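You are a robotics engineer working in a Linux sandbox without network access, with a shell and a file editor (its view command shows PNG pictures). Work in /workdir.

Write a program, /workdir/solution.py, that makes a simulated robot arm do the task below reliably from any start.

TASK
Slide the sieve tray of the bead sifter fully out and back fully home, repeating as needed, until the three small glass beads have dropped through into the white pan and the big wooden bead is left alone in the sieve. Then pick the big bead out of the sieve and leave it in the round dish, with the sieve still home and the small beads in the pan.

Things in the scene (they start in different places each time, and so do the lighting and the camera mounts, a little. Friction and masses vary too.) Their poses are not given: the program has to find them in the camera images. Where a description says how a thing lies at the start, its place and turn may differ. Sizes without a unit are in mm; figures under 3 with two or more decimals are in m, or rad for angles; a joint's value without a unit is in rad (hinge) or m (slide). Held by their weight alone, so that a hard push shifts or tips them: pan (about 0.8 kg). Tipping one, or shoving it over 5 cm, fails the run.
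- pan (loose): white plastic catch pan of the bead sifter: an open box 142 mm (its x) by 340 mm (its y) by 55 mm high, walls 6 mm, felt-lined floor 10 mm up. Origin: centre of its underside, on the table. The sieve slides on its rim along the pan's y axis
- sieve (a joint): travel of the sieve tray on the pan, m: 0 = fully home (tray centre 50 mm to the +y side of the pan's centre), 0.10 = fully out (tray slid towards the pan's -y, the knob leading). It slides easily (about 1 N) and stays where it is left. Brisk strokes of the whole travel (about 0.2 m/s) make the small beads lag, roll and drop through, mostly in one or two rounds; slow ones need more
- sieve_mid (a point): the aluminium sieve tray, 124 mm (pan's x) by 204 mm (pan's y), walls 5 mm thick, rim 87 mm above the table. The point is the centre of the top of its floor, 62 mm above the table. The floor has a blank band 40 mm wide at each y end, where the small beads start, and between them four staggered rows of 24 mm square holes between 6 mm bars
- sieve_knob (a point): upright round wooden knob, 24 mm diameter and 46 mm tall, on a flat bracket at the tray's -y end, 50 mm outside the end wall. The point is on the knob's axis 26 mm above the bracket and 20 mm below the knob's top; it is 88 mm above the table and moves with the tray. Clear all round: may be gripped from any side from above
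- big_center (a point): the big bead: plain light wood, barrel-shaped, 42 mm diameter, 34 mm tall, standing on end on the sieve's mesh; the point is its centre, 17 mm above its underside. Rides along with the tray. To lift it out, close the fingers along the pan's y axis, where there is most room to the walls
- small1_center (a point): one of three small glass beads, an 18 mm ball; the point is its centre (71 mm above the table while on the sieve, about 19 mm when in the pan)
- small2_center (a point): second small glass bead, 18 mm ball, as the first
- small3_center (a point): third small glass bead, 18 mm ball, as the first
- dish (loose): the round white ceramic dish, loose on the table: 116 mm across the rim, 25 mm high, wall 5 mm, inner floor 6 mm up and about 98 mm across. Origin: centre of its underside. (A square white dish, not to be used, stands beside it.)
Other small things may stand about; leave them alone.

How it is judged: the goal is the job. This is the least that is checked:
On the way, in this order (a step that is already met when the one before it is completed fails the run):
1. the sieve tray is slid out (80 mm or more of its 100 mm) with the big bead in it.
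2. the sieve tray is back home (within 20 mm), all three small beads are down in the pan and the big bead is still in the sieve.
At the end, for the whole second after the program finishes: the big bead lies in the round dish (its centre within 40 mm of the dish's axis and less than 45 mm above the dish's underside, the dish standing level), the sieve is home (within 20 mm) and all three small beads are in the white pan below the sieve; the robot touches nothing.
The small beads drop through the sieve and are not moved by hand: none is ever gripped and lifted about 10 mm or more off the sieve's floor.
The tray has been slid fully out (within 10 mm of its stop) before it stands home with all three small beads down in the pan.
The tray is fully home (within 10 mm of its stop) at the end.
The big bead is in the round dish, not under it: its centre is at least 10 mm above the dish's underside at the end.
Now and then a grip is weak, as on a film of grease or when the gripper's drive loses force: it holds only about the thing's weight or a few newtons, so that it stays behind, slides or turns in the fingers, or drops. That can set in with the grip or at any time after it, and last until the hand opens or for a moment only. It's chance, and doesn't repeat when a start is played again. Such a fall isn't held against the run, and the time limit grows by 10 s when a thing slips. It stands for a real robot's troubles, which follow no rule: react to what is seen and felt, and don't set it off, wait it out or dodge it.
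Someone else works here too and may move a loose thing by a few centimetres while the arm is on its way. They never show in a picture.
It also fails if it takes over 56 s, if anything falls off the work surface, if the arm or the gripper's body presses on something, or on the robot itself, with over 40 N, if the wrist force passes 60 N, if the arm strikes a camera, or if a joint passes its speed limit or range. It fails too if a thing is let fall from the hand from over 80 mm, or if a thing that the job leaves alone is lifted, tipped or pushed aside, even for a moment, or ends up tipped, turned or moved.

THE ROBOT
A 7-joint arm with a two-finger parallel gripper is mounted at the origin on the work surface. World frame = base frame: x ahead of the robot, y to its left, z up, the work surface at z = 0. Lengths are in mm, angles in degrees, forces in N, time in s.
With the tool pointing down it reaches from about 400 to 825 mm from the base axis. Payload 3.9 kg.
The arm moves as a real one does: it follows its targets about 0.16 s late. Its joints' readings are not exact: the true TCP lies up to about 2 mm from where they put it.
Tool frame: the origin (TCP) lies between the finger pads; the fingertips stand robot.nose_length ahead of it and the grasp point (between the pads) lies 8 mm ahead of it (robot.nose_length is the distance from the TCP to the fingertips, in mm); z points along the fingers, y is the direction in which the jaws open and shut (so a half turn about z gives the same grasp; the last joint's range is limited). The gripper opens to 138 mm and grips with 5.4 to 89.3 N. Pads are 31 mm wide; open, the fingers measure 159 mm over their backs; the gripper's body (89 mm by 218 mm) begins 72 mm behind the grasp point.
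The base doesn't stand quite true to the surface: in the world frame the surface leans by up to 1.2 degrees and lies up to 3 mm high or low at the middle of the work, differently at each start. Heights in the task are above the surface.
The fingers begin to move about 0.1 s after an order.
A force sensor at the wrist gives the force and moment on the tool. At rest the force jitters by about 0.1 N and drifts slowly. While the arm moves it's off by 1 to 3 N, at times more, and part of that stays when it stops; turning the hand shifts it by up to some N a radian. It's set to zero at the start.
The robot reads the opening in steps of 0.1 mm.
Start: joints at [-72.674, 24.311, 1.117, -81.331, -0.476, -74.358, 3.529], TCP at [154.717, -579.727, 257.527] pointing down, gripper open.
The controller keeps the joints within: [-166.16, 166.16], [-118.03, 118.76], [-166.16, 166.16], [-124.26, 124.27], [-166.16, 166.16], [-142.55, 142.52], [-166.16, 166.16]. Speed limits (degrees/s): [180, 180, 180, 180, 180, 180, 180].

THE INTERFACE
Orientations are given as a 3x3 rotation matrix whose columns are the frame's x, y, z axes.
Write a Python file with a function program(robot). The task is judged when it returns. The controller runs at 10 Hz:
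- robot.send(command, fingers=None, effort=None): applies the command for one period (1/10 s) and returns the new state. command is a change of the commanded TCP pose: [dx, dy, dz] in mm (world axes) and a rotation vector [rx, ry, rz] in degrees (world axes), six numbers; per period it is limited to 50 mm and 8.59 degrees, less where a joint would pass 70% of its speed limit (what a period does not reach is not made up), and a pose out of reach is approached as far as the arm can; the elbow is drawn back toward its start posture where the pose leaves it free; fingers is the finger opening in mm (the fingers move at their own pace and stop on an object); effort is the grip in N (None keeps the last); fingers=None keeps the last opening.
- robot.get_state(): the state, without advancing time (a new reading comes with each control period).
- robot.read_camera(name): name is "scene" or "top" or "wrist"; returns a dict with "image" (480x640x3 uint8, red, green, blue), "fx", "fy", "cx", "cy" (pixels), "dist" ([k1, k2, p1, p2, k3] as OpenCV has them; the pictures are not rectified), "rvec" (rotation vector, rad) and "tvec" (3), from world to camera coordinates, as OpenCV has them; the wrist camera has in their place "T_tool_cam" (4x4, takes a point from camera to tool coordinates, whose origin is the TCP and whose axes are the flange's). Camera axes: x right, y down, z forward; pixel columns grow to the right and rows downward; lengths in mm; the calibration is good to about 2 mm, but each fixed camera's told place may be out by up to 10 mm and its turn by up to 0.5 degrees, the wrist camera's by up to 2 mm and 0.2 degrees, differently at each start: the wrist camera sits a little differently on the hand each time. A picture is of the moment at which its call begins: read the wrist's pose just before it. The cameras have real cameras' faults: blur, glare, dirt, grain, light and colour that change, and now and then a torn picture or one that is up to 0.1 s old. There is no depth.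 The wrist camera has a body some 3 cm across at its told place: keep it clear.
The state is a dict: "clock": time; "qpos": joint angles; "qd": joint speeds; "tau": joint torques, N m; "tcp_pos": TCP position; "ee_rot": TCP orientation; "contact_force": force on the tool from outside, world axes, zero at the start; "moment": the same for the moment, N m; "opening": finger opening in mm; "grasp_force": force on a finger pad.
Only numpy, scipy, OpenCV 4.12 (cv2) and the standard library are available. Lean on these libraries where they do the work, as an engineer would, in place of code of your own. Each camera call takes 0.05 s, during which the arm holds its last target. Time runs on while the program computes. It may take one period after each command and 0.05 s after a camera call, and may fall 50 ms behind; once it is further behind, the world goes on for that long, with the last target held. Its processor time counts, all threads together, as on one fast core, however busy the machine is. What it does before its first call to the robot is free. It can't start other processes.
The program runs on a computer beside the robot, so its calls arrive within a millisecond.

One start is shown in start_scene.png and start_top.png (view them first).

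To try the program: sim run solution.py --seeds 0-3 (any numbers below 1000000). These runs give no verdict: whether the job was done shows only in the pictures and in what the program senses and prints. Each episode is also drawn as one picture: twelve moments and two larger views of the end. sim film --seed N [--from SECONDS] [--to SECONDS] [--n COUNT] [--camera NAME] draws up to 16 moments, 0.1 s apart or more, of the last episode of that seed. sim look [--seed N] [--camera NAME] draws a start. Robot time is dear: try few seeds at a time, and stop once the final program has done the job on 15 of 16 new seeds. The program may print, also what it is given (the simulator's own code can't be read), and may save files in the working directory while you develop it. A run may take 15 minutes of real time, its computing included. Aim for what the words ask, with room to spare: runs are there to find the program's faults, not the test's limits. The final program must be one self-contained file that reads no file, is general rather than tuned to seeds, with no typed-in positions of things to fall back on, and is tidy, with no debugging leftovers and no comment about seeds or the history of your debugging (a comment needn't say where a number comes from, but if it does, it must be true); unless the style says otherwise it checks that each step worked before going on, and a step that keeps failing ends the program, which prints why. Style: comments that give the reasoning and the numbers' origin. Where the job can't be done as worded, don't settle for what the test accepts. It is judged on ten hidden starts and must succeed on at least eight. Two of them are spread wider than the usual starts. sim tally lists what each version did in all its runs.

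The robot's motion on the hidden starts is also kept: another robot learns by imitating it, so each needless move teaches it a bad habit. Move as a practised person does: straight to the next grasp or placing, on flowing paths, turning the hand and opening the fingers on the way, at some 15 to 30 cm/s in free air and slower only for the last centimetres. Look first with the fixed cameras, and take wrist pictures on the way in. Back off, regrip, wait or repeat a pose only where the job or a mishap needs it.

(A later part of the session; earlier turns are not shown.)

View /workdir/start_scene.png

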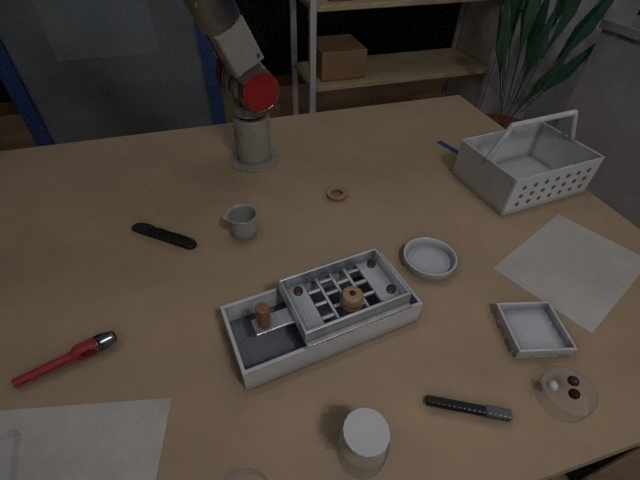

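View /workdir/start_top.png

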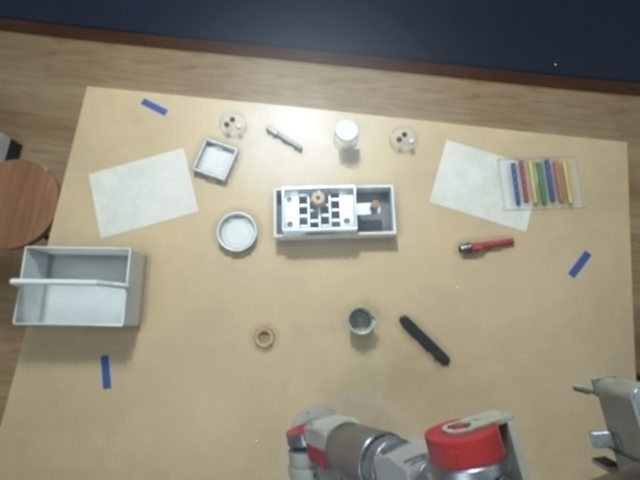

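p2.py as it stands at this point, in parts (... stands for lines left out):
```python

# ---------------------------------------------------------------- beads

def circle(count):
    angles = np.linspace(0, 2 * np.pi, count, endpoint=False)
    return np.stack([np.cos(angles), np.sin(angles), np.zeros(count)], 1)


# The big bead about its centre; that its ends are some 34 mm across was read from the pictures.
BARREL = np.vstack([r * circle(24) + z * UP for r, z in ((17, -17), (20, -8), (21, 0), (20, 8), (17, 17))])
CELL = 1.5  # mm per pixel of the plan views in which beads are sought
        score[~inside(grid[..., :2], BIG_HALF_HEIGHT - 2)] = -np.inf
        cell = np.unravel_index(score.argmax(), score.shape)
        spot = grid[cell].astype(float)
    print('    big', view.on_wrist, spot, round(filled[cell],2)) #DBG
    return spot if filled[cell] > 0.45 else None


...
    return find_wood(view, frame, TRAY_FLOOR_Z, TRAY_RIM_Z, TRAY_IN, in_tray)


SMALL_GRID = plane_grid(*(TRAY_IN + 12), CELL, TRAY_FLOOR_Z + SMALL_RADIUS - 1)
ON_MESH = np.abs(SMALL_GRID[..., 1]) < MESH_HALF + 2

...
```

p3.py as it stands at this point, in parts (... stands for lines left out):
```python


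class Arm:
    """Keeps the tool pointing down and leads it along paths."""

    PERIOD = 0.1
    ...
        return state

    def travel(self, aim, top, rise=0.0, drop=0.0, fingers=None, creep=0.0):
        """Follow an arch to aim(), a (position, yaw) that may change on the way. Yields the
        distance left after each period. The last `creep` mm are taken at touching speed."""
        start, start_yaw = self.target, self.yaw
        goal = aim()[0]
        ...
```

```bash
cd /workdir; python3 - <<'E'
s=open('p1.py').read()
a=s.index("        # How far x, y, z, yaw"); b=s.index("        miss = errors")
s=s[:a]+'''        # How far x, y, z, yaw and slide may move, and the lean depart from level, for the cost
        # of one 1 mm miss. Only the wrist camera is close enough to tell height and lean.
        spread = np.array([20, 20, 3 if view.on_wrist else 0.05, 0.2 if self.has_yaw else 1e-3, 10,
                           *[0.004 if view.on_wrist and self.has_yaw else 1e-4] * 2])
        # Over so few mm the errors are linear in the pose, so their slopes are taken once.
'''+s[b:]
s=s.replace("np.r_[miss, np.zeros(7)]","np.r_[miss, np.zeros(5), start.lean / spread[5:]]")
s=s.replace("        self.last=best_score/len(self.points)/2 #DBG\n","")
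c='''def circle(count):
    angles = np.linspace(0, 2 * np.pi, count, endpoint=False)
    return np.stack([np.cos(angles), np.sin(angles), np.zeros(count)], 1)


'''
s=s.replace("def plane_grid",c+"def plane_grid")
s=s.replace('''    angles = np.linspace(0, 2 * np.pi, 48, endpoint=False)
    radial = np.stack([np.cos(angles), np.sin(angles), 0 * angles], 1)
''','''    radial = circle(48)
''')
s=s.replace("PAN_FLOOR_Z, PAN_RIM_Z, TRAY_FLOOR_Z, TRAY_RIM_Z = 10.0, 55.0","PAN_HALF = np.array([71.0, 170.0])\nPAN_RIM_Z, TRAY_FLOOR_Z, TRAY_RIM_Z = 55.0").replace("((68, 167), PAN","(PAN_HALF - 3, PAN")
s=s.replace("SIFTER, DISH = sifter_outline(), dish_outline()\n","SIFTER, DISH = sifter_outline(), dish_outline()\nTRUSTED = 0.55  # least support of a fit that is acted on; right fits mostly have 0.6 to 1\n")
open('p1.py','w').write(s)
s=open('p2.py').read().replace(c,'')
s=s.replace('''SMALL_GRID = ''','''def big_bead_in_dish(view, dish):
    def inside(xy, margin):
        return np.linalg.norm(xy, axis=-1) < DISH_RIM_RADIUS - margin

    return find_wood(view, dish, DISH_FLOOR_Z, DISH_RIM_Z, [DISH_RIM_RADIUS] * 2, inside)


SMALL_GRID = ''',1)
s+='''

def small_bead_evidence(spot_maps):
    """The strongest sign, over several cameras' amber_spots, of a small bead in the tray."""
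    maps = [np.where(np.isnan(m), -1, cv2.dilate(np.nan_to_num(m).clip(0), disc(4.5))) for m in spot_maps]
    second, first = np.sort(maps + [np.full(ON_MESH.shape, -1.0)] * 2, 0)[-2:]
    second = np.where(second < 0, first / 2, second)  # one witness counts for less
    # A bead down in the pan can show through a hole, but in another place for each camera.
    # Over the mesh, two cameras must therefore agree.
    evidence = np.where(ON_MESH, second, (first + second) / 2)
    c=np.unravel_index(evidence.argmax(),evidence.shape);print('    small %.2f'%evidence.max(),SMALL_GRID[c],[round(float(m[c]),2) for m in maps]) #DBG
    return evidence.max()
#STRAY
'''
s=s.replace("    print('    big', view.on_wrist, spot, round(filled[cell],2)) #DBG\n","    if filled[cell]<.6: print('    big', view.on_wrist, spot, round(filled[cell],2)) #DBG\n")
open('p2.py','w').write(s)
E
cat > p3.py <<'E'


# ---------------------------------------------------------------- motion

def arch(start, goal, top, rise, drop):
    """Points of a path that goes straight up by `rise`, curves over toward the height `top`
    and comes straight down by `drop`. Without a `top` it is a straight line."""
    if top is None:
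        return np.linspace(start, goal, 20)
    a, b = start + rise * UP, goal + drop * UP
    leave = [*a[:2], max(top, a[2])] if rise else (a + [*b[:2], top]) / 2
    controls = np.array([a, leave, [*b[:2], max(top, b[2])], b])
    curve = BPoly(controls[:, None], [0, 1])(np.linspace(0, 1, 60)[1:-1])
    return np.vstack([start, curve, goal])


class Arm:
    """Keeps the tool pointing down and leads it along paths."""

    PERIOD = 0.1
    START = np.array([154.717, -579.727, 257.527])  # the start pose on the robot's data sheet
    CRUISE, CRAWL = 280.0, 30.0                     # mm/s
    SPEED_UP, SLOW_DOWN, SIDEWAYS = 600.0, 280.0, 800.0  # mm/s^2; harder, and the arm overshoots

    def __init__(self, robot):
        self.robot = robot
        state = robot.get_state()
        # Commands add to the controller's target, which cannot be read. It begins at the
        # stated start pose, while the arm at first hangs up to 12 mm from there.
        sagging = np.linalg.norm(state["tcp_pos"] - self.START) < 20
        self.target = self.START if sagging else state["tcp_pos"]
        self.yaw = np.arctan2(state["ee_rot"][1, 0], state["ee_rot"][0, 0])

    @property
    def state(self):
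        return self.robot.get_state()

    @property
    def position(self):
        return self.state["tcp_pos"]

    @property
    def force(self):
        return self.state["contact_force"]

    def step(self, target=None, turn=0.0, fingers=None, effort=None):
        target = self.target if target is None else target
        state = self.robot.send([*(target - self.target), 0, 0, np.degrees(turn)], fingers, effort)
        self.target, self.yaw = target, self.yaw + turn
        return state

    def travel(self, aim, top=None, rise=0.0, drop=0.0, fingers=None):
        """Follow an arch to aim(), a (position, yaw) that may change on the way. Yields the
        distance left after each period, so that the caller can look, feel or break off."""
        start, start_yaw = self.target, self.yaw
        goal = aim()[0]
        done, speed, last_clock = 0.0, 0.0, self.state["clock"]
        while done < 1:
            wanted, yaw = aim()
            news = np.linalg.norm(wanted - goal)
            goal = goal + (wanted - goal) * min(1, 8 / max(news, 1e-6))  # swerve at 80 mm/s at most
            path = arch(start, goal, top, rise, drop)
            legs = np.diff(path, axis=0)
            lengths = np.linalg.norm(legs, axis=1) + 1e-9
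            run = np.r_[0, np.cumsum(lengths)]
            # Making up for a picture's 0.05 s keeps the pace even.
            dt = self.PERIOD + min(self.state["clock"] - last_clock, 0.05)
            # Go no faster than leaves room to brake for the bends ahead and for the goal.
            ahead = run - done * run[-1]
            bend = np.linalg.norm(np.diff(legs / lengths[:, None], axis=0), axis=1) * 2 / (run[2:] - run[:-2])
            for_bends = self.SIDEWAYS / (bend + 1e-9) + 2 * self.SPEED_UP * np.abs(ahead[1:-1])
            for_goal = 2 * self.SLOW_DOWN * max(ahead[-1] - speed * dt / 2, 0)
            allowed = np.clip(np.sqrt(min(for_bends.min(), for_goal)), self.CRAWL, self.CRUISE)
            speed = min(allowed, speed + self.SPEED_UP * dt)
            if ahead[-1] < drop + 15 and (news > 12 or abs(yaw - self.yaw) > 0.25):
                speed, turned = 0.0, 1.0  # line up with the goal before going further down
            else:
                done = min(1.0, done + speed * dt / run[-1])
                turned = np.sin(min(1, done * run[-1] / max(run[-1] - drop, 1)) * np.pi / 2)
            turn = np.clip(start_yaw + (yaw - start_yaw) * turned - self.yaw, -0.12, 0.12)  # limit: 0.15
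            point = np.array([np.interp(done * run[-1], run, track) for track in path.T])
            last_clock = self.step(point, turn, fingers)["clock"]
            yield (1 - done) * run[-1]

    def rise_to(self, z):
        goal = np.array([*self.target[:2], max(z, self.target[2] + 1)])
        for _ in self.travel(lambda: (goal, self.yaw)):
            pass

    def stop_descent(self):
        """Take the target, which runs ahead of the arm, back to the height reached."""
        self.step(np.array([*self.target[:2], self.position[2]]))

    def arrive(self, tolerance):
        """Give the lagging arm up to 0.4 s to come this near its target."""
        for _ in range(4):
            if np.linalg.norm(self.position - self.target) < tolerance:
                break
            self.step()

    def close(self, effort):
        """Shut the fingers until they press on something or meet."""
        self.step(fingers=0, effort=effort)
        for _ in range(12):
            state = self.step()
            if state["opening"] < 5 or state["grasp_force"] > effort / 2:
                break

    def release(self, opening):
        for _ in range(8):
            if self.step(fingers=opening)["opening"] > opening - 12:
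                break
E
cat > p4.py <<'E'


# ---------------------------------------------------------------- the job

FIXED_CAMERAS = ("scene", "top")
KNOB_TCP_Z = 103.0      # the pads, 19 mm ahead of the TCP, then cover the knob's upper 24 mm
KNOB_OPENING = 52.0     # leaves 14 mm to the knob and as much from a finger's back to the tray
BEAD_OPENING = 68.0     # 13 mm to each side of the bead
DISH_OPENING = 58.0     # frees the bead and keeps the fingers' corners inside the dish
KNOB_EFFORT = 12.0      # ample for a 1 N slide, yet the knob can shift in the pads before it jams
BEAD_EFFORT = 18.0
LOOKOUT_Z = 135.0       # TCP height at which the fingertips clear the knob, the sifter's highest part
BUMP = 10.0             # upward force that is surely contact: moving alone gives 1 to 3 N
MAX_ROUNDS, MAX_TRIES = 12, 4


def hand_yaw(yaw):
    """Of the two equal grasps, the one with the wrist camera facing away from the base."""
    return (yaw + np.pi / 2) % np.pi - np.pi / 2


def steadiest(points):
    """Index, from the end, of the most central of the last three sightings. This outvotes a
    single stale or torn picture, yet follows a thing that has really been moved."""
    recent = np.array(points[:-4:-1])
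    return -1 - int(np.linalg.norm(recent[:, None] - recent, axis=2).sum(1).argmin())


class Job:
    def __init__(self, robot):
        self.robot = robot
        self.arm = Arm(robot)
        self.shifts = {name: np.zeros(3) for name in FIXED_CAMERAS}
        self.first_shots = {}   # each camera's first picture: the table before anything fell on it
        self.sifter = self.dish = None
        self.big = None         # the big bead in the tray's frame
        self.spots = {}         # each camera's latest amber_spots
        self.rounds = 0

    def look(self, name):
        state = self.robot.get_state()
        shot = self.robot.read_camera(name)
        self.first_shots.setdefault(name, (shot, state))
        return View(shot, state, self.shifts.get(name))

    def first_view(self, name):
        return View(*self.first_shots[name], self.shifts[name])

    def run(self):
        self.find_sifter()
        for _ in range(MAX_TRIES):
            self.sift()
            if self.reach_into_tray(watch_small=True):
                break
        else:
            raise Failure("small beads keep turning up in the sieve")
        self.deliver_big_bead()
        self.leave_tray_home()

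    # ---- sifting

    def find_sifter(self):
        """Search the whole reach, at any turn. The top camera has the plainer view."""
        for _ in range(MAX_TRIES):
            for view in [self.look("top"), self.look("scene")]:
                # Searching with a slide of 5 mm catches a tray that is anything up to 12 mm out.
                pose = SIFTER.search(view, Pose(WORK_CENTRE, slide=5.0), WORK_SPAN, 4.0,
                                     np.radians(np.arange(-180, 180, 3)))
                pose = SIFTER.locate(view, pose, (9, TRAVEL), 3.0, slides=np.arange(0, TRAVEL + 1, 4))
                print('found',F(pose)) #DBG
                if pose.support > TRUSTED:
                    self.sifter = pose
                    return
        raise Failure("the sifter is not to be seen")

    def refit_sifter(self, view, slide):
        """The sifter in one picture, with the tray about that far out, or None. A fixed camera
        can be out by 10 mm, and as much again by its turn, so it gets a wider search."""
        span = 12 if view.on_wrist else 33
        pose = SIFTER.locate(view, self.sifter, (span, span), 3.0, slides=slide + np.arange(-6, 25, 3))
        if pose.support<.65: print('  weak',view.focal[0],F(pose)) #DBG
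        return pose if pose.support > 0.8 * TRUSTED else None  # so near, a wrong fit is unlikely

    def holds_knob(self):
        return abs(self.arm.state["opening"] - KNOB_DIAMETER) < 4

    def reach_knob(self):
        """Go to the knob, following it with the wrist camera. True on getting there."""
        arm, fits, knobs = self.arm, [], []

        def knob(pose):
            # 1.5 mm outward: closing may then pull the tray a little, but not ram its stop.
            return pose.tray_to_world([0, KNOB_Y - 1.5, KNOB_TCP_Z])

        rise = max(0.0, LOOKOUT_Z - arm.target[2])
        rest = arm.force[2]
        path = arm.travel(lambda: (knob(self.sifter), hand_yaw(self.sifter.yaw)),
                          180 if rise else 230, rise, 32, KNOB_OPENING)
        for count, left in enumerate(path):
            if left < 50 and (not fits or arm.force[2] - rest > BUMP):
                arm.stop_descent()
                return False
            if 5 < left < 210 and count % 2:  # from here on the sifter is in view
                pose = SIFTER.locate(self.look("wrist"), self.sifter, (72, 72), 3.0, np.radians(np.arange(-14, 15, 2)))
                print(round(left),F(pose)) #DBG
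                if pose.support > TRUSTED:
                    fits.append(pose)
                    knobs.append(knob(pose))
                    self.sifter = fits[steadiest(knobs)]
        arm.arrive(7)  # it covers the rest while the fingers start to move
        return True

    def grip_knob(self):
        """Take hold of the knob. Returns the TCP position at which the tray is home."""
        for _ in range(MAX_TRIES):
            if self.reach_knob():
                self.arm.close(KNOB_EFFORT)
                if self.holds_knob():
                    self.sifter = self.refit_sifter(self.look("wrist"), self.sifter.slide) or self.sifter
                    print('grip',F(self.sifter),self.sifter.world_to_tray(self.arm.position)) #DBG
                    return
                self.arm.release(KNOB_OPENING)
            print("Missed the knob; looking again.")
            self.arm.rise_to(LOOKOUT_Z + 60)
            self.find_sifter()
        raise Failure("could not take hold of the knob")

    def stroke(self, slide, periods):
        """Bring the held tray to this slide in one smooth stroke. True if it got there."""
        arm, pose = self.arm, self.sifter
        outward = -pose.axes[:, 1]
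        start, held_at = arm.target, arm.position
        length = slide - pose.slide - (start - held_at) @ outward

        def reached():
            return pose.slide + (arm.position - held_at) @ outward

        for share in (1 - np.cos(np.linspace(0, np.pi, periods + 1)[1:])) / 2:
            arm.step(start + outward * length * share)
        for _ in range(8):  # the arm is 0.16 s behind
            if abs(reached() - slide) < 3.5:
                break
            arm.step()
        self.sifter = replace(pose, slide=float(np.clip(reached(), 0, TRAVEL)))
        print('  stroke',round(reached(),1),arm.state['clock']) #DBG
        return abs(self.sifter.slide - slide) < 6 and self.holds_knob()

    def inspect_tray(self):
        """Look into the tray with all three cameras, since each has blind spots and glare."""
        self.spots, poses = {}, {}
        for name in (*FIXED_CAMERAS, "wrist"):
            view = self.look(name)
            pose = self.refit_sifter(view, self.sifter.slide)
            if pose is None:
                continue
            if not poses and not view.on_wrist:  # from the knob the wrist sees half the bead at best
                big = big_bead_in_tray(view, pose)
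                self.big = self.big if big is None else big
            poses[name] = pose
            self.spots[name] = amber_spots(view, pose, self.big)
            print('  ',name,F(pose)) #DBG
        if "wrist" in poses:
            # All three have just seen the same thing, which ties the fixed cameras to the arm.
            self.sifter = poses.pop("wrist")
            for name, pose in poses.items():
                self.shifts[name] += self.sifter.origin - pose.origin

    def small_bead_left(self):
        """In recorded pictures a bead gave about 0.25 and an empty tray up to about 0.12. Each
        round makes a leftover less likely, so it takes stronger evidence to ask for another."""
        return small_bead_evidence(self.spots.values()) > min(0.12 + 0.015 * self.rounds, 0.2)

    def sift(self):
        """Stroke out and home until the tray is seen to be home with no small bead in it."""
        self.grip_knob()
        while self.rounds < MAX_ROUNDS:
            # Five periods make the advised 0.2 m/s. A bead that stays put meets other paces.
            periods = (5, 5, 4, 6)[self.rounds % 4]
            self.rounds += 1
            if not (self.stroke(TRAVEL - 1, periods) and self.stroke(0, periods)):
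                print("The tray did not follow the hand; taking a new grip.")
                self.arm.release(KNOB_OPENING)
                self.arm.rise_to(LOOKOUT_Z + 60)
                self.find_sifter()
                self.grip_knob()
                continue
            for _ in range(MAX_TRIES):
                self.inspect_tray()
                if len(self.spots) >= 2:
                    break
            if self.spots and not self.small_bead_left():
                if self.sifter.slide > 5:
                    self.stroke(0, 2)
                self.arm.release(KNOB_OPENING)
                return
        raise Failure(f"the sieve is still not seen clear of small beads after {MAX_ROUNDS} rounds")

    # ---- the big bead

    def roomiest_grasp(self, bead):
        """(yaw, opening) that keeps the fingers clear of the walls with the least turning."""
        def room(points):
            local = self.sifter.world_to_tray(points)[:, :2]
            if bead[2] > self.sifter.origin[2] + TRAY_FLOOR_Z:
                return (TRAY_IN - np.abs(local)).min()
            past_pan = (np.abs(local + [0, TRAY_HOME_Y - self.sifter.slide]) - PAN_HALF).max(1)
            past_dish = np.linalg.norm((points - self.dish.origin)[:, :2], axis=1) - DISH_RIM_RADIUS
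            return min(np.abs(past_pan + 3).min(), past_dish.min()) - 3

        def merit(grasp):
            yaw, opening = grasp
            # The fingers are 31 mm wide and (159 - 138) / 2 thick.
            across = np.outer((-1, 1), opening / 2 + np.array([0, 5, 10.5])).ravel()
            tips = np.array(list(product((-15.5, 0, 15.5), across, [0])))
            return min(room(bead + tips @ rot_z(yaw).T), 5) - abs(yaw - self.arm.yaw) + 0.1 * opening

        yaws = hand_yaw(self.sifter.yaw + np.radians(np.arange(0, 180, 15)))
        return max(product(yaws, (BEAD_OPENING, DISH_OPENING, 52.0)), key=merit)

    def reach_into_tray(self, watch_small):
        """Bring the open fingers around the big bead, following it with the wrist camera. The
        way leads over the tray's far end; False if a small bead comes into view there."""
        arm, sightings = self.arm, []
        if self.big is None:
            self.big = (TRAY_FLOOR_Z + BIG_HALF_HEIGHT) * UP  # head for the middle and look from there
        yaw, opening = self.roomiest_grasp(self.sifter.tray_to_world(self.big))
        rest = arm.force[2]
        # Gripping 2 mm above the bead's middle keeps the fingertips 8 mm above the mesh.
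        path = arm.travel(lambda: (self.sifter.tray_to_world(self.big + (GRASP_AHEAD + 2) * UP), yaw),
                          180 if watch_small else LOOKOUT_Z, max(0.0, LOOKOUT_Z - arm.target[2]), 35, opening)
        for count, left in enumerate(path):
            if left < 40 and arm.force[2] - rest > BUMP:
                arm.stop_descent()
                break
            if not (15 < left < 170 and count % 2):
                continue
            view = self.look("wrist")
            pose = self.refit_sifter(view, self.sifter.slide)
            big = None if pose is None else big_bead_in_tray(view, pose)
            if big is None:
                continue
            # Measured against the tray in the same picture, the bead's place is right even if
            # the picture is stale.
            sightings.append((pose, big))
            self.sifter, self.big = sightings[steadiest([p.tray_to_world(b) for p, b in sightings])]
            print(round(left),F(pose),big) #DBG
            if watch_small and left > 40:
                self.spots["wrist"] = amber_spots(view, pose, big)
                if self.small_bead_left():
                    print("A small bead is still in the sieve; sifting again.")
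                    return False
        arm.arrive(5)
        return True

    def holds_bead(self):
        """The bead is 34 mm from end to end and 48 mm from corner to corner."""
        return 30 < self.arm.state["opening"] < 51

    def find_dish(self):
        """Search the reach in the first pictures, in which the arm hides nothing."""
        for name in reversed(FIXED_CAMERAS):
            guess = Pose(WORK_CENTRE + self.sifter.origin[2] * UP)
            self.dish = DISH.locate(self.first_view(name), guess, WORK_SPAN, 3.0)
            print('dish',F(self.dish)) #DBG
            if self.dish.support > TRUSTED:
                return
        raise Failure("the round dish is not to be seen")

    def refit_dish(self, view):
        """The dish in one picture, or None. Someone may have moved it by a few cm."""
        pose = DISH.locate(view, self.dish, (70, 70))
        print('  dish',view.on_wrist,pose.origin,round(pose.support,2)) #DBG
        return pose if pose.support > TRUSTED else None

    def carry_to_dish(self, floor_z):
        """Lift the held bead off a floor of that height and lower it into the dish. Breaks off
        if the bead leaves the fingers."""
        arm, fits = self.arm, []
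        hang = arm.position[2] - floor_z  # from the TCP down to the bead's underside
        rise = self.sifter.origin[2] + TRAY_RIM_Z + 8 - floor_z
        rest = arm.force[2]
        # Aiming 1.5 mm high allows for the error in the dish's height without pressing on it.
        path = arm.travel(lambda: (self.dish.origin + (DISH_FLOOR_Z + hang + 1.5) * UP, arm.yaw), 175, rise, 30)
        for count, left in enumerate(path):
            if not self.holds_bead():
                return
            if left < 45 and arm.force[2] - rest > BUMP / 2:  # the bead has touched down early
                arm.stop_descent()
                return
            if 5 < left < 200 and count % 2:
                pose = self.refit_dish(self.look("wrist"))
                if pose is None and not fits:
                    pose = self.refit_dish(self.look("scene"))
                if pose is not None:
                    fits.append(pose)
                    self.dish = fits[steadiest([fit.origin for fit in fits])]
        arm.arrive(4)

    def bead_is_in_dish(self):
        for name in ("wrist", *FIXED_CAMERAS):
            view = self.look(name)
            if big_bead_in_dish(view, self.refit_dish(view) or self.dish) is not None:
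                return True
        return False

    def reach_lost_bead(self):
        """Find the bead after a slip and put the fingers around it. Returns its floor's height."""
        for attempt in range(MAX_TRIES):
            views = {name: self.look(name) for name in ("wrist", *FIXED_CAMERAS)}
            for view in views.values():
                pose = self.refit_sifter(view, self.sifter.slide)
                self.big = None if pose is None else big_bead_in_tray(view, pose)
                if self.big is not None:
                    self.reach_into_tray(watch_small=False)
                    return self.sifter.origin[2] + TRAY_FLOOR_Z
            #STRAY
            self.arm.rise_to(LOOKOUT_Z + 60 * (attempt + 1))  # see more and hide less
        raise Failure("the big bead is lost")

    def deliver_big_bead(self):
        """With the fingers around the bead in the tray, get it into the dish."""
        floor_z = self.sifter.tray_to_world(self.big)[2] - BIG_HALF_HEIGHT
        for attempt in range(MAX_TRIES):
            if attempt:
                print("The big bead is not in the dish; fetching it again.")
                floor_z = self.reach_lost_bead()
            self.arm.close(BEAD_EFFORT)
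            print('bead',self.arm.state['opening'],self.sifter.world_to_tray(self.arm.position),self.big) #DBG
            if self.dish is None:
                self.find_dish()
            if self.holds_bead():
                self.carry_to_dish(floor_z)
            self.arm.release(DISH_OPENING)
            self.arm.rise_to(LOOKOUT_Z)
            if self.bead_is_in_dish():
                return
        raise Failure("could not get the big bead into the dish")

    def leave_tray_home(self):
        """Picking the bead can drag the tray. If it is over 7 mm out, slide it back."""
        for _ in range(MAX_TRIES):
            poses = [self.refit_sifter(self.look(name), self.sifter.slide) for name in FIXED_CAMERAS]
            slides = [pose.slide for pose in poses if pose is not None]
            print('final slides',slides) #DBG
            if slides:
                self.sifter = replace(self.sifter, slide=np.mean(slides))
            else:
                self.find_sifter()
            if self.sifter.slide < 7:
                return
            print("The tray is not home; sliding it back.")
            self.grip_knob()
            self.stroke(0, 5)
            self.arm.release(KNOB_OPENING)
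            self.arm.rise_to(LOOKOUT_Z)
        raise Failure("the tray does not stay home")


def program(robot):
    job = Job(robot)
    try:
        job.run()
    except Failure as why:
        print(f"Stopped: {why}.")
    else:
        print(f"Done after {job.rounds} round(s): the sieve is clear and home, the big bead is in the dish.")
E
./go.sh 2-5;  python3 lg.py 4 2.5 12
```

```text
seed 2: ran (14.71 s, 0.21 s of it while the program computed)
  peaks (forces smoothed over 0.04 s; joint_speed as a share of its limit): {'wrist_N': 9.81, 'joint_speed': 0.19}; upsets: ['dish was moved 19 mm at 10.8 s']
  printed:
    found [571.9   1.9   0. ] yaw -14.4 s 6.4 lean [ 0. -0.] sup 0.83
    174 [562.6  -0.5  -2.9] yaw -14.2 s 6.4 lean [ 0.3 -0. ] sup 0.86
    105 [562.4  -0.6  -3. ] yaw -14.2 s 5.5 lean [ 0.3 -0. ] sup 0.96
    54 [562.6   0.8  -2.7] yaw -14.1 s 6.6 lean [ 0.3 -0.1] sup 0.89
    20 [562.6   0.8  -2.3] yaw -14.0 s 6.7 lean [ 0.2 -0.1] sup 0.88
    grip [562.4   0.6  -2.4] yaw -14.1 s 9.6 lean [ 0.  -0.1] sup 0.90 [  -0.3 -150.8  102.1]
      stroke 100.1 4.8583
      stroke -1.4 5.4583
       scene [562.   10.6  -2.4] yaw -12.8 s 2.0 lean [-0. -0.] sup 0.72
       top [573.5   6.7  -2.4] yaw -14.2 s 1.9 lean [ 0. -0.] sup 0.76
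       wrist [563.8   3.7  -1.8] yaw -13.4 s 1.2 lean [ 0.1 -0.1] sup 0.97
        small 0.14 [-9.  31.5 70. ] [-1.0, 0.28, -1.0]
      stroke 96.0 6.3083
      stroke 0.4 6.9083
       scene [570.9  11.2  -1.8] yaw -13.5 s 8.6 lean [ 0. -0.] sup 0.81
       top [570.8   9.6  -1.8] yaw -14.9 s 7.6 lean [ 0. -0.] sup 0.69
       wrist [570.7  10.4  -2. ] yaw -14.3 s 6.4 lean [ 0.1 -0.1] sup 1.00
        small 0.10 [-18.   46.5  70. ] [-1.0, 0.21, -1.0]
      stroke 3.3 7.5583
        big True [-6. 27. 79.] 0.59
    133 [568.6  12.   -1.8] yaw -15.2 s 1.8 lean [ 0.1 -0. ] sup 0.91 [-6. 27. 79.]
        small 0.10 [-18.   46.5  70. ] [-1.0, 0.21, -1.0]
    77 [568.4  12.4  -2.3] yaw -15.1 s 1.7 lean [ 0.1 -0. ] sup 0.93 [-6.  28.5 79. ]
        small 0.10 [-18.   46.5  70. ] [-1.0, 0.21, -1.0]
    35 [566.7   6.8  -2. ] yaw -15.1 s -4.5 lean [0.2 0. ] sup 0.92 [-6. 27. 79.]
    bead 41.4 [-5.5 27.  89.5] [-6. 27. 79.]
    dish [472.3 263.4  -2. ] yaw -0.0 s 0.0 lean [ 0. -0.] sup 1.00
      dish True [470.4 263.   -1.7] 0.81
      dish True [487.5 253.6  -1.3] 0.71
      dish True [487.2 253.2   4.7] 0.75
      dish True [486.6 254.3  -0.8] 0.82
      dish True [486.3 254.   -3.4] 1.0
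      dish True [486.8 253.8  -2.8] 1.0
    final slides [np.float64(2.506305356757937), np.float64(1.2066918298955398)]
    Done after 2 round(s): the sieve is clear and home, the big bead is in the dish.
seed 3: ran (18.27 s, 0.22 s of it while the program computed)
  peaks (forces smoothed over 0.04 s; joint_speed as a share of its limit): {'wrist_N': 20.3, 'joint_speed': 0.18}; upsets: ['dish was moved 25 mm at 13.5 s']
  printed:
    found [569.6 -13.3   0. ] yaw 2.9 s 0.6 lean [ 0. -0.] sup 0.89
    184 [569.5  -9.   -2.4] yaw 3.0 s 0.3 lean [-0. -0.] sup 0.68
    116 [569.8  -9.   -2.3] yaw 2.8 s 0.2 lean [ 0.1 -0. ] sup 0.99
    62 [570.   -8.   -3.1] yaw 2.5 s 0.5 lean [ 0.1 -0.4] sup 0.88
    25 [570.   -8.4  -3.2] yaw 2.6 s 0.0 lean [ 0.  -0.6] sup 0.88
    grip [569.   -8.9  -3.7] yaw 2.7 s 0.9 lean [ 0.1 -0.1] sup 0.89 [  -0.1 -152.1  103.8]
      stroke 102.1 4.5667
      stroke 1.8 5.2667
       scene [569.6  -8.5  -3.7] yaw 1.3 s 3.2 lean [ 0. -0.] sup 0.71
       top [570.4 -16.8  -3.7] yaw 1.3 s 1.4 lean [ 0. -0.] sup 0.74
       wrist [568.7 -12.5  -4.1] yaw 1.5 s 0.5 lean [ 0.1 -0. ] sup 0.91
        small 0.11 [31.5 85.5 70. ] [0.21, 0.0, -1.0]
    169 [570.  -11.9  -2.4] yaw 1.3 s 1.8 lean [ 0.1 -0.6] sup 0.87 [10.5 -1.5 79. ]
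        small 0.11 [31.5 85.5 70. ] [0.21, 0.0, -1.0]
    106 [570.  -11.9  -2.7] yaw 1.3 s 1.8 lean [ 0.  -0.7] sup 0.93 [10.5 -1.5 79. ]
        small 0.13 [37.5 85.5 70. ] [0.21, 0.0, 0.05]
    54 [570.1 -11.1  -0.8] yaw 1.3 s 1.8 lean [ 0.5 -0.7] sup 0.86 [12.  -1.5 79. ]
        small 0.14 [36.  85.5 70. ] [0.21, 0.0, 0.07]
    A small bead is still in the sieve; sifting again.
    172 [570.1 -11.1  -1. ] yaw 1.4 s 2.3 lean [ 0.2 -0.8] sup 0.85
    105 [570.3 -11.6  -1.8] yaw 1.3 s 2.2 lean [ 0.1 -0.9] sup 0.88
    62 [570.  -12.   -3.1] yaw 1.2 s 1.3 lean [ 0.1 -0.6] sup 0.91
    24 [569.9 -11.9  -3. ] yaw 1.2 s 1.4 lean [ 0.1 -0.6] sup 0.90
    grip [568.8 -12.5  -3.7] yaw 1.5 s -0.1 lean [ 0. -0.] sup 0.95 [   0.4 -151.3  104.2]
      stroke 100.8 9.4167
      stroke 2.2 10.1167
       scene [568.8 -14.2  -3.7] yaw 0.2 s 3.4 lean [-0. -0.] sup 0.76
       top [569.3 -14.2  -3.7] yaw 0.6 s 1.6 lean [ 0. -0.] sup 0.72
       wrist [568.8 -13.8  -3.6] yaw 0.3 s 1.2 lean [ 0.1 -0.1] sup 0.90
        small 0.11 [31.5 85.5 70. ] [0.2, 0.01, -1.0]
    168 [570.1 -13.2  -2.5] yaw 0.1 s 2.2 lean [ 0.1 -0.7] sup 0.89 [10.5  0.  79. ]
        small 0.11 [31.5 85.5 70. ] [0.2, 0.01, -1.0]
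    106 [570.  -13.3  -2.5] yaw 0.1 s 2.3 lean [ 0.  -0.8] sup 0.91 [10.5  0.  79. ]
        small 0.13 [36.  85.5 70. ] [0.2, 0.01, 0.05]
    54 [570.2 -12.6  -0.7] yaw 0.1 s 1.9 lean [ 0.7 -0.8] sup 0.87 [12.  -1.5 79. ]
        small 0.13 [36. 84. 70.] [0.2, 0.01, 0.06]
    20 [569.2 -12.   -1.7] yaw 0.3 s 2.8 lean [ 0.1 -0.3] sup 0.79 [12. -3. 79.]
    bead 41.538 [12.4 -3.8 89.5] [12. -3. 79.]
    dish [499.6 397.6  -1.7] yaw 0.0 s -0.0 lean [-0.  0.] sup 0.98
      dish True [487.4 422.2  -4.5] 1.0
      dish True [487.2 421.6  -4.7] 1.0
      dish True [487.  420.1  -3.1] 0.82
      dish True [486.8 420.1  -9.3] 0.81
      dish True [486.7 419.5  -6. ] 1.0
      dish True [487.1 420.1  -6. ] 0.97
    final slides [np.float64(3.2150895025148616), np.float64(1.8299594229123537)]
    Done after 2 round(s): the sieve is clear and home, the big bead is in the dish.
seed 4: ran (13.55 s, 0.2 s of it while the program computed)
  peaks (forces smoothed over 0.04 s; joint_speed as a share of its limit): {'wrist_N': 13.59, 'joint_speed': 0.16}
  printed:
    found [ 633.2 -124.2   -0. ] yaw -14.7 s 5.7 lean [0. 0.] sup 0.86
    188 [ 643.3 -128.7   -2.6] yaw -14.6 s 5.0 lean [0. 0.] sup 0.64
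    120 [ 643.  -129.4   -1.9] yaw -14.7 s 5.3 lean [-0.1  0.1] sup 0.97
    64 [ 643.1 -129.1   -1.2] yaw -14.8 s 6.2 lean [-0.1  0.1] sup 0.93
    26 [ 643.4 -129.2   -0.3] yaw -14.6 s 6.8 lean [-0.3  0.1] sup 0.87
    6 [ 643.4 -129.1   -0.2] yaw -14.5 s 7.1 lean [-0.   0.1] sup 0.88
    grip [ 643.1 -129.4   -1. ] yaw -14.5 s 8.1 lean [-0.   0.1] sup 0.90 [  -1.  -150.   103.7]
      stroke 102.3 4.5
      stroke -6.5 5.8
       scene [ 634.7 -123.9   -0.9] yaw -13.1 s 0.4 lean [0. 0.] sup 0.79
       top [ 638.  -121.8   -1. ] yaw -13.4 s -1.0 lean [0. 0.] sup 0.80
       wrist [ 647.5 -126.1   -1.4] yaw -13.4 s -0.1 lean [-0.   0.1] sup 0.92
        small 0.13 [-43.5 -64.5  70. ] [0.07, 0.16, 0.11]
    122 [ 647.7 -125.9   -0.6] yaw -13.6 s 0.2 lean [-0.2  0.2] sup 0.86 [24.   1.5 79. ]
        small 0.11 [-46.5 -60.   70. ] [0.07, 0.16, 0.07]
    67 [ 646.9 -125.7   -1.4] yaw -13.4 s 0.4 lean [-0.5  0.6] sup 0.89 [24.  0. 79.]
        small 0.11 [-46.5 -60.   70. ] [0.07, 0.16, 0.06]
    28 [ 646.7 -126.2   -1.5] yaw -13.5 s -0.5 lean [-0.2  0.5] sup 0.85 [24.  0. 79.]
    bead 41.538 [23.6  3.4 89.2] [24.  0. 79.]
    dish [577.2 215.1  -1.5] yaw 0.0 s -0.0 lean [-0.  0.] sup 0.98
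      dish True [574.  215.   -0.5] 1.0
      dish True [573.9 215.1   0.2] 0.86
      dish True [572.9 217.   -2.7] 0.91
      dish True [572.7 216.9  -0.2] 0.84
      dish True [572.7 217.1  -4.9] 1.0
    final slides [np.float64(-1.3733063319701697), np.float64(0.436655966369736)]
    Done after 1 round(s): the sieve is clear and home, the big bead is in the dish.
seed 5: ran (22.66 s, 0.21 s of it while the program computed)
  peaks (forces smoothed over 0.04 s; joint_speed as a share of its limit): {'wrist_N': 41.12, 'joint_speed': 0.31}
  printed:
    found [501.4 -64.6  -0. ] yaw -8.1 s 1.4 lean [0. 0.] sup 0.81
    203 [506.9 -68.4  -7.4] yaw -7.3 s -0.6 lean [ 0. -0.] sup 0.71
    135 [507.1 -67.6  -5.9] yaw -7.5 s -0.4 lean [0.6 0. ] sup 0.98
    75 [507.2 -66.7  -5.4] yaw -7.5 s 0.4 lean [0.5 0. ] sup 0.91
    33 [507.3 -66.4  -4.8] yaw -7.4 s 1.0 lean [0.4 0. ] sup 0.88
    9 [507.3 -66.6  -4.3] yaw -7.3 s 1.1 lean [0.3 0. ] sup 0.88
    grip [507.5 -66.2  -3.6] yaw -7.2 s 4.7 lean [ 0.1 -0. ] sup 0.93 [  -0.5 -150.7  101.5]
      stroke 102.1 4.2083
      stroke 2.2 4.9083
       scene [503.7 -70.   -3.6] yaw -7.4 s 1.9 lean [0. 0.] sup 0.80
       top [501.8 -67.6  -3.6] yaw -8.7 s 1.3 lean [-0. -0.] sup 0.83
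       wrist [507.3 -67.7  -3.8] yaw -8.0 s 3.1 lean [ 0.1 -0. ] sup 0.91
        small 0.20 [-46.5 -76.5  70. ] [0.07, 0.01, 0.33]
      stroke 102.4 5.7583
      stroke -5.1 7.0583
       scene [510.8 -63.9  -3.7] yaw -5.9 s 0.4 lean [0. 0.] sup 0.77
       top [511.  -64.1  -3.8] yaw -7.1 s -0.6 lean [ 0. -0.] sup 0.81
       wrist [510.7 -64.1  -4. ] yaw -6.6 s 1.2 lean [0. 0.] sup 0.93
        small 0.24 [-45.  -82.5  70. ] [0.11, 0.01, 0.37]
      stroke 96.8 8.4083
      stroke 2.9 9.1083
       scene [517.1 -39.4  -4. ] yaw -7.0 s 27.1 lean [0. 0.] sup 0.81
       top [516.9 -40.   -4. ] yaw -8.6 s 24.0 lean [-0. -0.] sup 0.84
       wrist [513.8 -59.1  -4. ] yaw -7.9 s 5.8 lean [0.  0.1] sup 0.79
        small 0.22 [-45. -78.  70.] [0.11, 0.01, 0.33]
      stroke 97.0 9.9583
      stroke 2.1 10.6583
       scene [510.2 -78.8  -4. ] yaw -7.0 s 0.7 lean [0. 0.] sup 0.80
       top [510.2 -75.3  -4. ] yaw -8.5 s 0.0 lean [ 0. -0.] sup 0.80
       wrist [513.3 -56.5  -3.8] yaw -7.8 s 1.2 lean [0. 0.] sup 0.98
        small 0.27 [-45.  -82.5  70. ] [0.16, 0.02, 0.38]
      stroke 101.1 11.6083
      stroke 1.4 12.3083
       scene [513.1 -54.6  -3.8] yaw -6.9 s 0.5 lean [0. 0.] sup 0.74
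       top [512.7 -56.6  -3.8] yaw -8.6 s -0.1 lean [ 0. -0.] sup 0.83
       wrist [512.9 -56.   -3.5] yaw -8.1 s 1.3 lean [0. 0.] sup 1.00
        small 0.21 [-45. -84.  70.] [0.05, 0.02, 0.37]
      stroke 100.6 13.2583
      stroke 1.7 13.9583
       scene [513.6 -55.5  -3.5] yaw -7.3 s 0.5 lean [0. 0.] sup 0.76
       top [513.6 -55.5  -3.5] yaw -8.7 s -0.0 lean [-0. -0.] sup 0.82
       wrist [513.5 -55.3  -3.3] yaw -8.4 s 1.6 lean [ 0. -0.] sup 1.00
        small 0.23 [-45.  -70.5  70. ] [0.1, 0.04, 0.36]
      stroke 102.4 14.8083
      stroke -0.2 15.4083
       scene [514.9 -54.4  -3.3] yaw -6.9 s 0.7 lean [0. 0.] sup 0.83
       top [515.1 -54.6  -3.3] yaw -8.6 s -0.2 lean [-0. -0.] sup 0.90
       wrist [515.  -54.4  -3.5] yaw -8.3 s 1.3 lean [0. 0.] sup 1.00
        small 0.18 [-45. -84.  70.] [0.05, 0.01, 0.32]
    132 [515.1 -51.2  -4.1] yaw -8.8 s 1.5 lean [ 0.1 -0.1] sup 1.00 [21.  70.5 79. ]
        small 0.15 [40.5 87.  70. ] [-1.0, 0.21, -1.0]
    75 [514.6 -52.1  -4.5] yaw -8.7 s 0.0 lean [ 0.1 -0. ] sup 1.00 [21.  70.5 79. ]
        small 0.15 [40.5 87.  70. ] [-1.0, 0.21, -1.0]
    33 [514.3 -51.6  -3.4] yaw -8.7 s -0.0 lean [ 0. -0.] sup 0.91 [21. 69. 79.]
    bead 39.33 [ 26.3  69.5 108.2] [21.  70.5 79. ]
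    dish [622.7 293.9  -4.1] yaw 0.0 s 0.0 lean [-0.  0.] sup 1.00
      dish True [620.4 296.7  -3.5] 1.0
      dish True [619.9 296.4  -3.6] 1.0
      dish True [619.4 295.5  -2.9] 0.85
      dish True [619.2 295.4  -4.7] 0.88
      dish True [619.3 295.3  -3.5] 1.0
    final slides [np.float64(2.4292931813290815), np.float64(3.0571814508154955)]
    Done after 7 round(s): the sieve is clear and home, the big bead is in the dish.
seed 2 drawn, picture: /workdir/pics/film_22_2.png
seed 3 drawn, picture: /workdir/pics/film_22_3.png
seed 4 drawn, picture: /workdir/pics/film_22_4.png
seed 5 drawn, picture: /workdir/pics/film_22_5.png
4 run
2.5 [ 24.2  17.5 -16.9] [ 559.  -271.6  197.5] [-36.4 -21.9  20.4] F [ 4.5 -3.1 -1.1] 52.0 52.0 0 q [-33.   15.5] -16.7
2.6 [ 11.6   8.7 -14. ] [ 577.8 -258.3  185.5] [-29.1 -17.3  22.3] F [ 3.7 -2.6 -1.7] 52.0 52.0 0 q [-31.1  15.5] -15.8
2.75 [  8.1   6.1 -22.4] [ 600.7 -239.2  167.4] [-14.4  -4.3  26.7] F [ 3.8 -2.   0.4] 52.0 52.0 0 q [-28.6  15.5] -14.6
2.85 [  0.4   0.3 -13.2] [ 613.7 -227.5  151.4] [-1.8  7.1 23.9] F [ 4.9 -1.2 -2.5] 52.0 52.0 0 q [-27.7  16. ] -13.8
3.0 [ -0.2  -0.5 -13.7] [ 619.9 -231.8  134.5] [ 4.6  3.3 20.7] F [ 5.5 -1.3 -1.3] 52.0 52.0 0 q [-27.1  14.9] -14.3
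3.1 [ 0.   0.  -6.3] [ 615.8 -239.5  122.4] [ 0.5 -4.4 14.9] F [ 3.8 -1.9 -2.5] 52.0 52.0 0 q [-26.9  13.8] -15.0
3.25 [ 0.5 -0.3 -3.1] [ 609.9 -246.5  111. ] [ -5.9 -11.1   6.7] F [ 3.  -5.  -1.9] 52.0 52.0 0 q [-27.1  13. ] -15.8
3.35 [ 0.   0.  -1.1] [ 612.8 -241.5  106.9] [-3.  -6.1  3.7] F [ 5.4 -1.2 -1.7] 52.0 52.0 0 q [-26.7  12.9] -15.4
3.45 [0. 0. 0.] [ 614.7 -237.4  104.8] [-1.1 -2.   1.5] F [ 5.5 -2.2 -1.7] None 52.0 0 q [-26.1  12.6] -14.9
3.55 [0. 0. 0.] [ 615.6 -235.   103.8] [-0.2  0.4  0.5] F [ 4.6 -1.9 -1.6] 0 52.0 0 q [-25.7  12.2] -14.7
3.65 [0. 0. 0.] [ 615.5 -233.8  103.1] [-0.3  1.6 -0.1] F [ 4.5 -1.7 -2.1] None 35.2 0 q [-25.4  11.8] -14.6
3.75 [0. 0. 0.] [ 615.3 -233.8  102.9] [-0.5  1.6 -0.4] F [ 4.9 -1.6  0. ] None 23.7 12 q [-25.2  11.5] -14.5
3.9 [-2.1 -8.3  0. ] [ 615.3 -233.8  102.8] [ 1.6  9.8 -0.5] F [ 4.6 -1.8  3.8] None 23.7 12 q [-25.   11.1] -14.5
4.0 [ -5.6 -21.7   0. ] [ 615.3 -233.9  102.8] [ 7.3 31.5 -0.5] F [ 2.  -0.6  6.7] None 23.7 12 q [-25.   11.1] -14.1
4.1 [ -6.9 -26.8   0. ] [ 614.8 -242.4  102.7] [13.6 49.8 -0.6] F [4.2 3.9 5.2] None 23.7 12 q [-25.9  11.1] -13.5
4.2 [ -5.6 -21.7   0. ] [ 608.4 -268.3  102.9] [12.8 45.5 -0.4] F [ 3.1 -1.6  6.3] None 23.7 12 q [-27.7  10.6] -13.7
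4.3 [-2.1 -8.3  0. ] [ 602.2 -293.2  103.1] [ 8.8 28.8 -0.3] F [ 4.8 -1.1  4.1] None 23.7 12 q [-29.6  10.2] -13.7
4.4 [0. 0. 0.] [ 596.5 -315.8  103.3] [ 3.1  6.3 -0.1] F [ 4.3 -3.6  5.3] None 23.7 12 q [-30.8   9.4] -14.2
4.5 [0. 0. 0.] [ 592.  -325.1  103.4] [-1.4 -3.   0. ] F [ 4.  -3.8  4.9] None 23.7 12 q [-31.3   8.9] -14.7
4.6 [ 2.3  8.9 -0. ] [ 592.3 -324.   103.3] [ -3.4 -10.9  -0. ] F [ 4.4 -2.5  5.5] None 23.7 12 q [-31.2   8.8] -14.7
4.7 [ 6.  23.4 -0. ] [ 592.6 -322.9  103.4] [ -9.1 -33.2   0.1] F [ 3.7 -5.1  3.4] None 23.7 12 q [-30.6   8.4] -14.7
4.8 [ 7.5 28.9 -0. ] [ 596.6 -307.9  103.1] [-12.6 -47.1  -0.2] F [ 1.8 -6.2 13.7] None 23.7 12 q [-29.1   8.1] -14.8
4.9 [ 6.  23.4 -0. ] [ 603.8 -281.   102.9] [-11.5 -43.6  -0.4] F [ 1.1 -1.8 12.8] None 23.7 12 q [-26.8   8. ] -14.7
5.0 [ 2.3  8.9 -0. ] [ 610.8 -255.8  102.7] [ -6.8 -27.3  -0.6] F [ 0.5 -0.8 13. ] None 23.7 12 q [-24.5   7.8] -14.6
5.1 [0. 0. 0.] [ 616.  -235.6  102.6] [-1.5 -7.1 -0.7] F [-0.  -0.2 12.5] None 23.7 12 q [-22.6   7.6] -14.4
5.2 [0. 0. 0.] [ 623.  -224.1  102.4] [ 5.4  4.4 -0.9] F [ 4.6 -4.6  9.4] None 23.7 12 q [-21.9   8. ] -13.4
5.3 [0. 0. 0.] [ 623.6 -223.2  102.4] [ 6.   5.3 -0.9] F [ 4.7 -2.3  9.6] None 23.7 12 q [-21.7   7.8] -13.3
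5.4 [0. 0. 0.] [ 623.6 -223.2  102.3] [ 6.   5.2 -0.9] F [ 4.8 -2.2  9.5] None 23.7 12 q [-21.7   7.6] -13.6
5.5 [0. 0. 0.] [ 623.5 -223.2  102.3] [ 5.9  5.2 -1. ] F [ 4.8 -2.  11.1] None 23.7 12 q [-21.6   7.4] -13.8
5.6 [0. 0. 0.] [ 623.5 -223.2  102.3] [ 5.9  5.2 -1. ] F [ 4.8 -1.7 11.2] None 23.7 12 q [-21.5   7.3] -13.8
5.7 [0. 0. 0.] [ 623.5 -223.2  102.3] [ 5.9  5.2 -1. ] F [ 4.8 -2.1 10.9] None 23.7 12 q [-21.4   7.1] -13.8
5.8 [0. 0. 0.] [ 623.5 -223.2  102.3] [ 5.9  5.2 -1. ] F [ 4.7 -2.2 10.7] None 23.7 12 q [-21.3   6.9] -13.8
6.05 [0. 0. 0.] [ 623.5 -223.2  102.3] [ 5.9  5.2 -1. ] F [ 5.3 -2.2 10.2] 52.0 23.7 12 q [-21.2   6.6] -13.8
6.15 [0. 0. 0.] [ 619.2 -221.6  100. ] [ 1.6  6.9 -3.3] F [ 1.7 -0.4 -3.2] 52.0 40.6 0 q [-21.1   6.5] -14.2
6.25 [0. 0. 6.] [ 621.4 -224.7  100.7] [ 3.8  3.7 -8.6] F [ 4.1 -1.7  0.2] 68.0 50.6 0 q [-21.    6.2] -14.3
6.35 [ 0.  0. 12.] [ 614.8 -225.4  102.3] [ -2.8   3.  -18.9] F [ 2.7 -2.  -2.6] 68.0 64.3 0 q [-21.    5.9] -14.5
6.45 [ 0.2  0.4 18. ] [ 612.7 -227.2  110.9] [ -5.1   0.8 -28.3] F [ 3.6 -3.  -4. ] 68.0 67.5 0 q [-21.1   5.8] -14.6
6.55 [ 2.5  5.6 10.3] [ 615.7 -227.5  128. ] [ -4.6  -5.1 -21.5] F [ 5.7 -2.3 -0.8] 68.0 67.9 0 q [-21.    5.7] -14.5
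6.65 [ 5.2 11.7  8.4] [ 618.8 -224.2  142.3] [ -6.7 -13.5 -15.6] F [ 4.2 -3.1 -0.9] 68.0 68.0 0 q [-20.5   5.7] -14.3
6.75 [ 8.  17.8  6.2] [ 623.  -215.3  152.6] [-10.4 -22.4 -11.5] F [ 3.2 -2.6 -1.1] 68.0 68.0 0 q [-19.7   5.7] -14.2
6.85 [10.4 23.4  3.1] [ 629.7 -201.2  160.1] [-14.2 -31.6  -7.1] F [ 3.9 -2.4 -1.5] 68.0 68.0 0 q [-18.3   5.7] -14.2
6.95 [11.3 25.3 -0.9] [ 638.8 -181.1  165.3] [-16.4 -36.8  -0.9] F [ 5.3 -1.7 -0.5] 68.0 68.0 0 q [-16.5   5.8] -14.1
7.1 [14.6 32.6 -7.5] [ 654.7 -145.3  171.3] [-15.1 -33.6  12.6] F [ 3.3 -2.4 -0.5] 68.0 68.0 0 q [-13.4   6.1] -13.5
7.2 [ 7.4 16.6 -9.4] [ 664.8 -121.9  166.7] [-12.5 -26.8  17.4] F [ 4.2 -2.2 -1.6] 68.0 68.0 0 q [-11.4   6.3] -13.4
7.35 [  5.3  12.4 -21.5] [676.4 -91.7 155.1] [-6.1 -9.  27.2] F [ 5.6 -0.   0.3] 68.0 68.0 0 q [-8.9  6.5] -12.9
7.45 [  0.2   0.5 -13.5] [682.1 -85.8 140.7] [-0.6 -3.5 26.3] F [ 3.7 -1.5 -2.6] 68.0 68.0 0 q [-8.3  6.5] -13.1
7.6 [ -0.1  -0.2 -14.6] [687.5 -78.9 121.1] [ 4.9  3.5 21.3] F [ 4.9 -0.1 -0.1] 68.0 68.0 0 q [-7.7  6.5] -13.1
7.7 [ 0.   0.  -6.6] [684.2 -81.6 108.1] [ 1.6  0.9 15. ] F [ 5.5 -1.6 -1.9] 68.0 68.0 0 q [-7.7  6.2] -13.4
7.8 [ 0.  0. -4.] [682.5 -84.6  98.5] [-0.1 -2.2  9.3] F [ 5.2 -2.2 -2.5] 68.0 68.0 0 q [-7.8  5.9] -13.6
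7.9 [ 0.   0.  -2.1] [682.2 -87.8  92.7] [-0.4 -5.4  5.6] F [ 5.2 -1.3 -1.8] 68.0 68.0 0 q [-7.9  5.7] -13.8
8.0 [0. 0. 0.] [681.7 -90.1  89.4] [-0.9 -7.7  2.3] F [ 4.  -2.9 -1.8] None 68.0 0 q [-7.9  5.5] -14.0
8.1 [0. 0. 0.] [682.4 -86.2  88. ] [-0.2 -3.7  1. ] F [ 4.5 -2.4 -2.1] None 68.0 0 q [-7.6  5.5] -13.7
8.2 [0. 0. 0.] [682.8 -82.7  87.6] [ 0.2 -0.3  0.5] F [ 4.7 -2.4 -1.8] 0 68.0 0 q [-7.3  5.4] -13.4
8.3 [0. 0. 0.] [683.  -80.3  87.4] [0.4 2.1 0.3] F [ 4.7 -1.6 -1.3] None 51.2 0 q [-7.   5.3] -13.2
8.4 [0. 0. 0.] [683.  -79.   87.3] [0.4 3.4 0.2] F [ 4.3 -1.9 -0.9] None 41.5 18 q [-6.9  5.2] -13.1
8.5 [-0.  0.  6.] [683.  -78.9  87.3] [ 0.4  3.5 -5.8] F [ 4.5 -1.7 -0.9] None 41.5 18 q [-6.8  5.1] -13.1
8.6 [-0.   0.1 12. ] [682.7 -79.3  87.3] [  0.2   3.  -17.8] F [ 6.1 -2.3 -1.9] None 41.5 18 q [-6.8  5. ] -13.2
8.7 [-0.   0.1 18. ] [676.7 -79.2  91.4] [ -5.8   3.  -31.7] F [ 4.5 -1.6 -5.1] None 41.5 18 q [-6.9  5. ] -13.2
8.8 [-2.2  6.2 10.4] [679.4 -80.6 108.2] [ -1.   -4.7 -25.3] F [ 5.8 -1.8 -1.4] None 41.5 18 q [-6.9  5. ] -13.4
8.9 [-4.3 12.1  7.9] [680.9 -82.  124.4] [  4.9 -18.1 -17. ] F [ 5.5 -0.8 -1.2] None 41.5 18 q [-7.   4.9] -13.8
9.0 [-6.4 18.1  6.5] [675.7 -80.9 136.5] [  6.1 -35.1 -11.3] F [ 4.9 -3.6 -2.7] None 41.5 18 q [-6.3  4.1] -14.5
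9.1 [-8.4 23.7  4.8] [675.3 -63.3 147.4] [ 14.1 -41.2  -5.3] F [ 5.5 -3.1  0.3] None 41.5 18 q [-4.9  4.1] -14.4
9.2 [-9.3 26.3  2.7] [668.1 -32.6 152.2] [ 16.2 -36.7  -3.3] F [ 3.7 -2.3 -0.5] None 41.5 18 q [-2.9  4.7] -13.7
9.3 [-9.3 26.4  0.7] [658.4  -0.6 155.6] [ 15.8 -31.1  -0.5] F [ 5.7 -1.  -1.7] None 41.5 18 q [-0.3  4.8] -13.0
9.4 [-9.3 26.4 -1.1] [649.1  30.3 157.5] [ 15.9 -26.6   2.5] F [ 4.2 -0.1 -1.9] None 41.5 18 q [2.4 4.8] -12.5
9.5 [-9.3 26.3 -2.8] [639.4  55.7 157.5] [ 15.5 -27.4   5.3] F [ 4.9 -3.  -1.8] None 41.5 18 q [4.8 4.7] -12.5
9.6 [-9.2 26.  -4.6] [629.7  80.7 155.7] [ 15.  -28.4   8. ] F [ 4.5 -1.9 -1.2] None 41.5 18 q [7.2 4.6] -12.6
9.75 [-15.9  37.7 -10.6] [616.1 116.  150.6] [ 17.2 -30.8  13.5] F [ 5.3 -3.  -0.1] None 41.5 18 q [10.5  4.6] -12.5
9.85 [ -8.4  23.  -10.3] [607.1 134.9 143.5] [ 16.6 -34.9  16.8] F [ 4.7 -4.4 -1.1] None 41.5 18 q [12.5  4.4] -13.3
10.0 [ -9.7  26.4 -18.7] [593.4 172.4 133.3] [ 12.7 -23.8  25.3] F [ 5.2 -4.2 -1.2] None 41.5 18 q [16.1  4.4] -12.8
10.1 [ -4.2  11.5 -15. ] [585.4 198.  123.6] [ 8.8 -9.7 30.7] F [ 2.5  1.5 -2.1] None 41.5 18 q [18.5  4.5] -12.5
10.25 [ -2.5   7.1 -23. ] [577.  214.5 102.8] [ 2.9 -0.2 32.9] F [ 4.4  0.2 -0.4] None 41.5 18 q [20.4  4.2] -12.7
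10.35 [ -0.    0.1 -12.5] [574.8 217.4  84.7] [ 0.7  2.5 27.2] F [ 4.5 -1.6 -4.2] None 41.5 18 q [21.   3.9] -13.0
10.5 [ -1.3   2.  -12.8] [573.5 219.6  64.7] [ 0.8  2.8 20.1] F [ 3.4 -2.4 -2.4] None 41.5 18 q [21.5  3.6] -13.1
10.6 [-0.   0.  -5.6] [573.6 218.1  53. ] [ 0.9  1.3 14. ] F [ 4.6 -2.7 -3.3] None 41.5 18 q [21.6  3.4] -13.3
10.7 [-0.  0. -3.] [572.8 217.3  44.2] [0.1 0.4 8.3] F [ 4.7 -2.3 -2.7] None 41.5 18 q [21.7  3.2] -13.4
10.8 [-0.   0.  -1.4] [573.  216.8  39.1] [ 0.3 -0.1  4.6] F [ 4.8 -2.5 -2.4] None 41.5 18 q [21.8  3. ] -13.4
10.9 [0. 0. 0.] [573.2 216.3  36.4] [ 0.5 -0.6  1.8] F [ 4.1 -1.9 -2.2] None 41.5 18 q [21.9  2.9] -13.4
11.0 [0. 0. 0.] [573.1 216.4  35.3] [ 0.5 -0.5  0.8] F [ 4.8 -1.8 -2. ] 58.0 41.5 18 q [21.9  2.8] -13.4
11.1 [0. 0. 0.] [573.1 216.6  35. ] [ 0.4 -0.3  0.5] F [ 4.5 -1.8 -1.5] 58.0 54.2 0 q [22.   2.7] -13.4
11.2 [0. 0. 6.] [572.8 216.7  34.9] [ 0.1 -0.2 -5.6] F [ 4.4 -2.1 -1.7] None 57.5 0 q [22.1  2.6] -13.4
11.3 [ 0.  0. 12.] [572.  216.6  35. ] [ -0.7  -0.3 -17.6] F [ 4.6 -2.  -2.1] None 58.0 0 q [22.2  2.5] -13.4
11.4 [ 0.  0. 18.] [566.9 214.5  41.1] [ -5.8  -2.4 -29.4] F [ 4.  -1.1 -3.7] None 58.0 0 q [22.2  2.4] -13.4
11.5 [ 0.   0.  17.6] [568.6 214.9  57.8] [ -4.1  -2.  -30.4] F [ 6.3 -1.9 -2.7] None 58.0 0 q [22.2  2.4] -13.4
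11.6 [ 0.   0.  14.6] [572.4 216.7  75.9] [ -0.3  -0.2 -26.8] F [ 5.  -1.3 -2. ] None 58.0 0 q [22.2  2.4] -13.4
11.7 [ 0.   0.  11.8] [571.5 216.6  91.3] [ -1.1  -0.3 -23.2] F [ 4.6 -1.6 -2.4] None 58.0 0 q [22.3  2.3] -13.4
11.8 [0. 0. 9.] [571.7 216.7 105.2] [ -1.   -0.2 -18.3] F [ 5.2 -2.2 -1.4] None 58.0 0 q [22.3  2.3] -13.4
11.9 [0.  0.  6.2] [572.2 216.8 116.7] [ -0.5  -0.1 -13.1] F [ 3.8 -2.8 -0.6] None 58.0 0 q [22.3  2.3] -13.4
12.0 [0.  0.  3.4] [572.5 216.8 124.9] [-0.2 -0.1 -8.3] F [ 5.  -2.7 -0.8] None 58.0 0 q [22.3  2.3] -13.4
```

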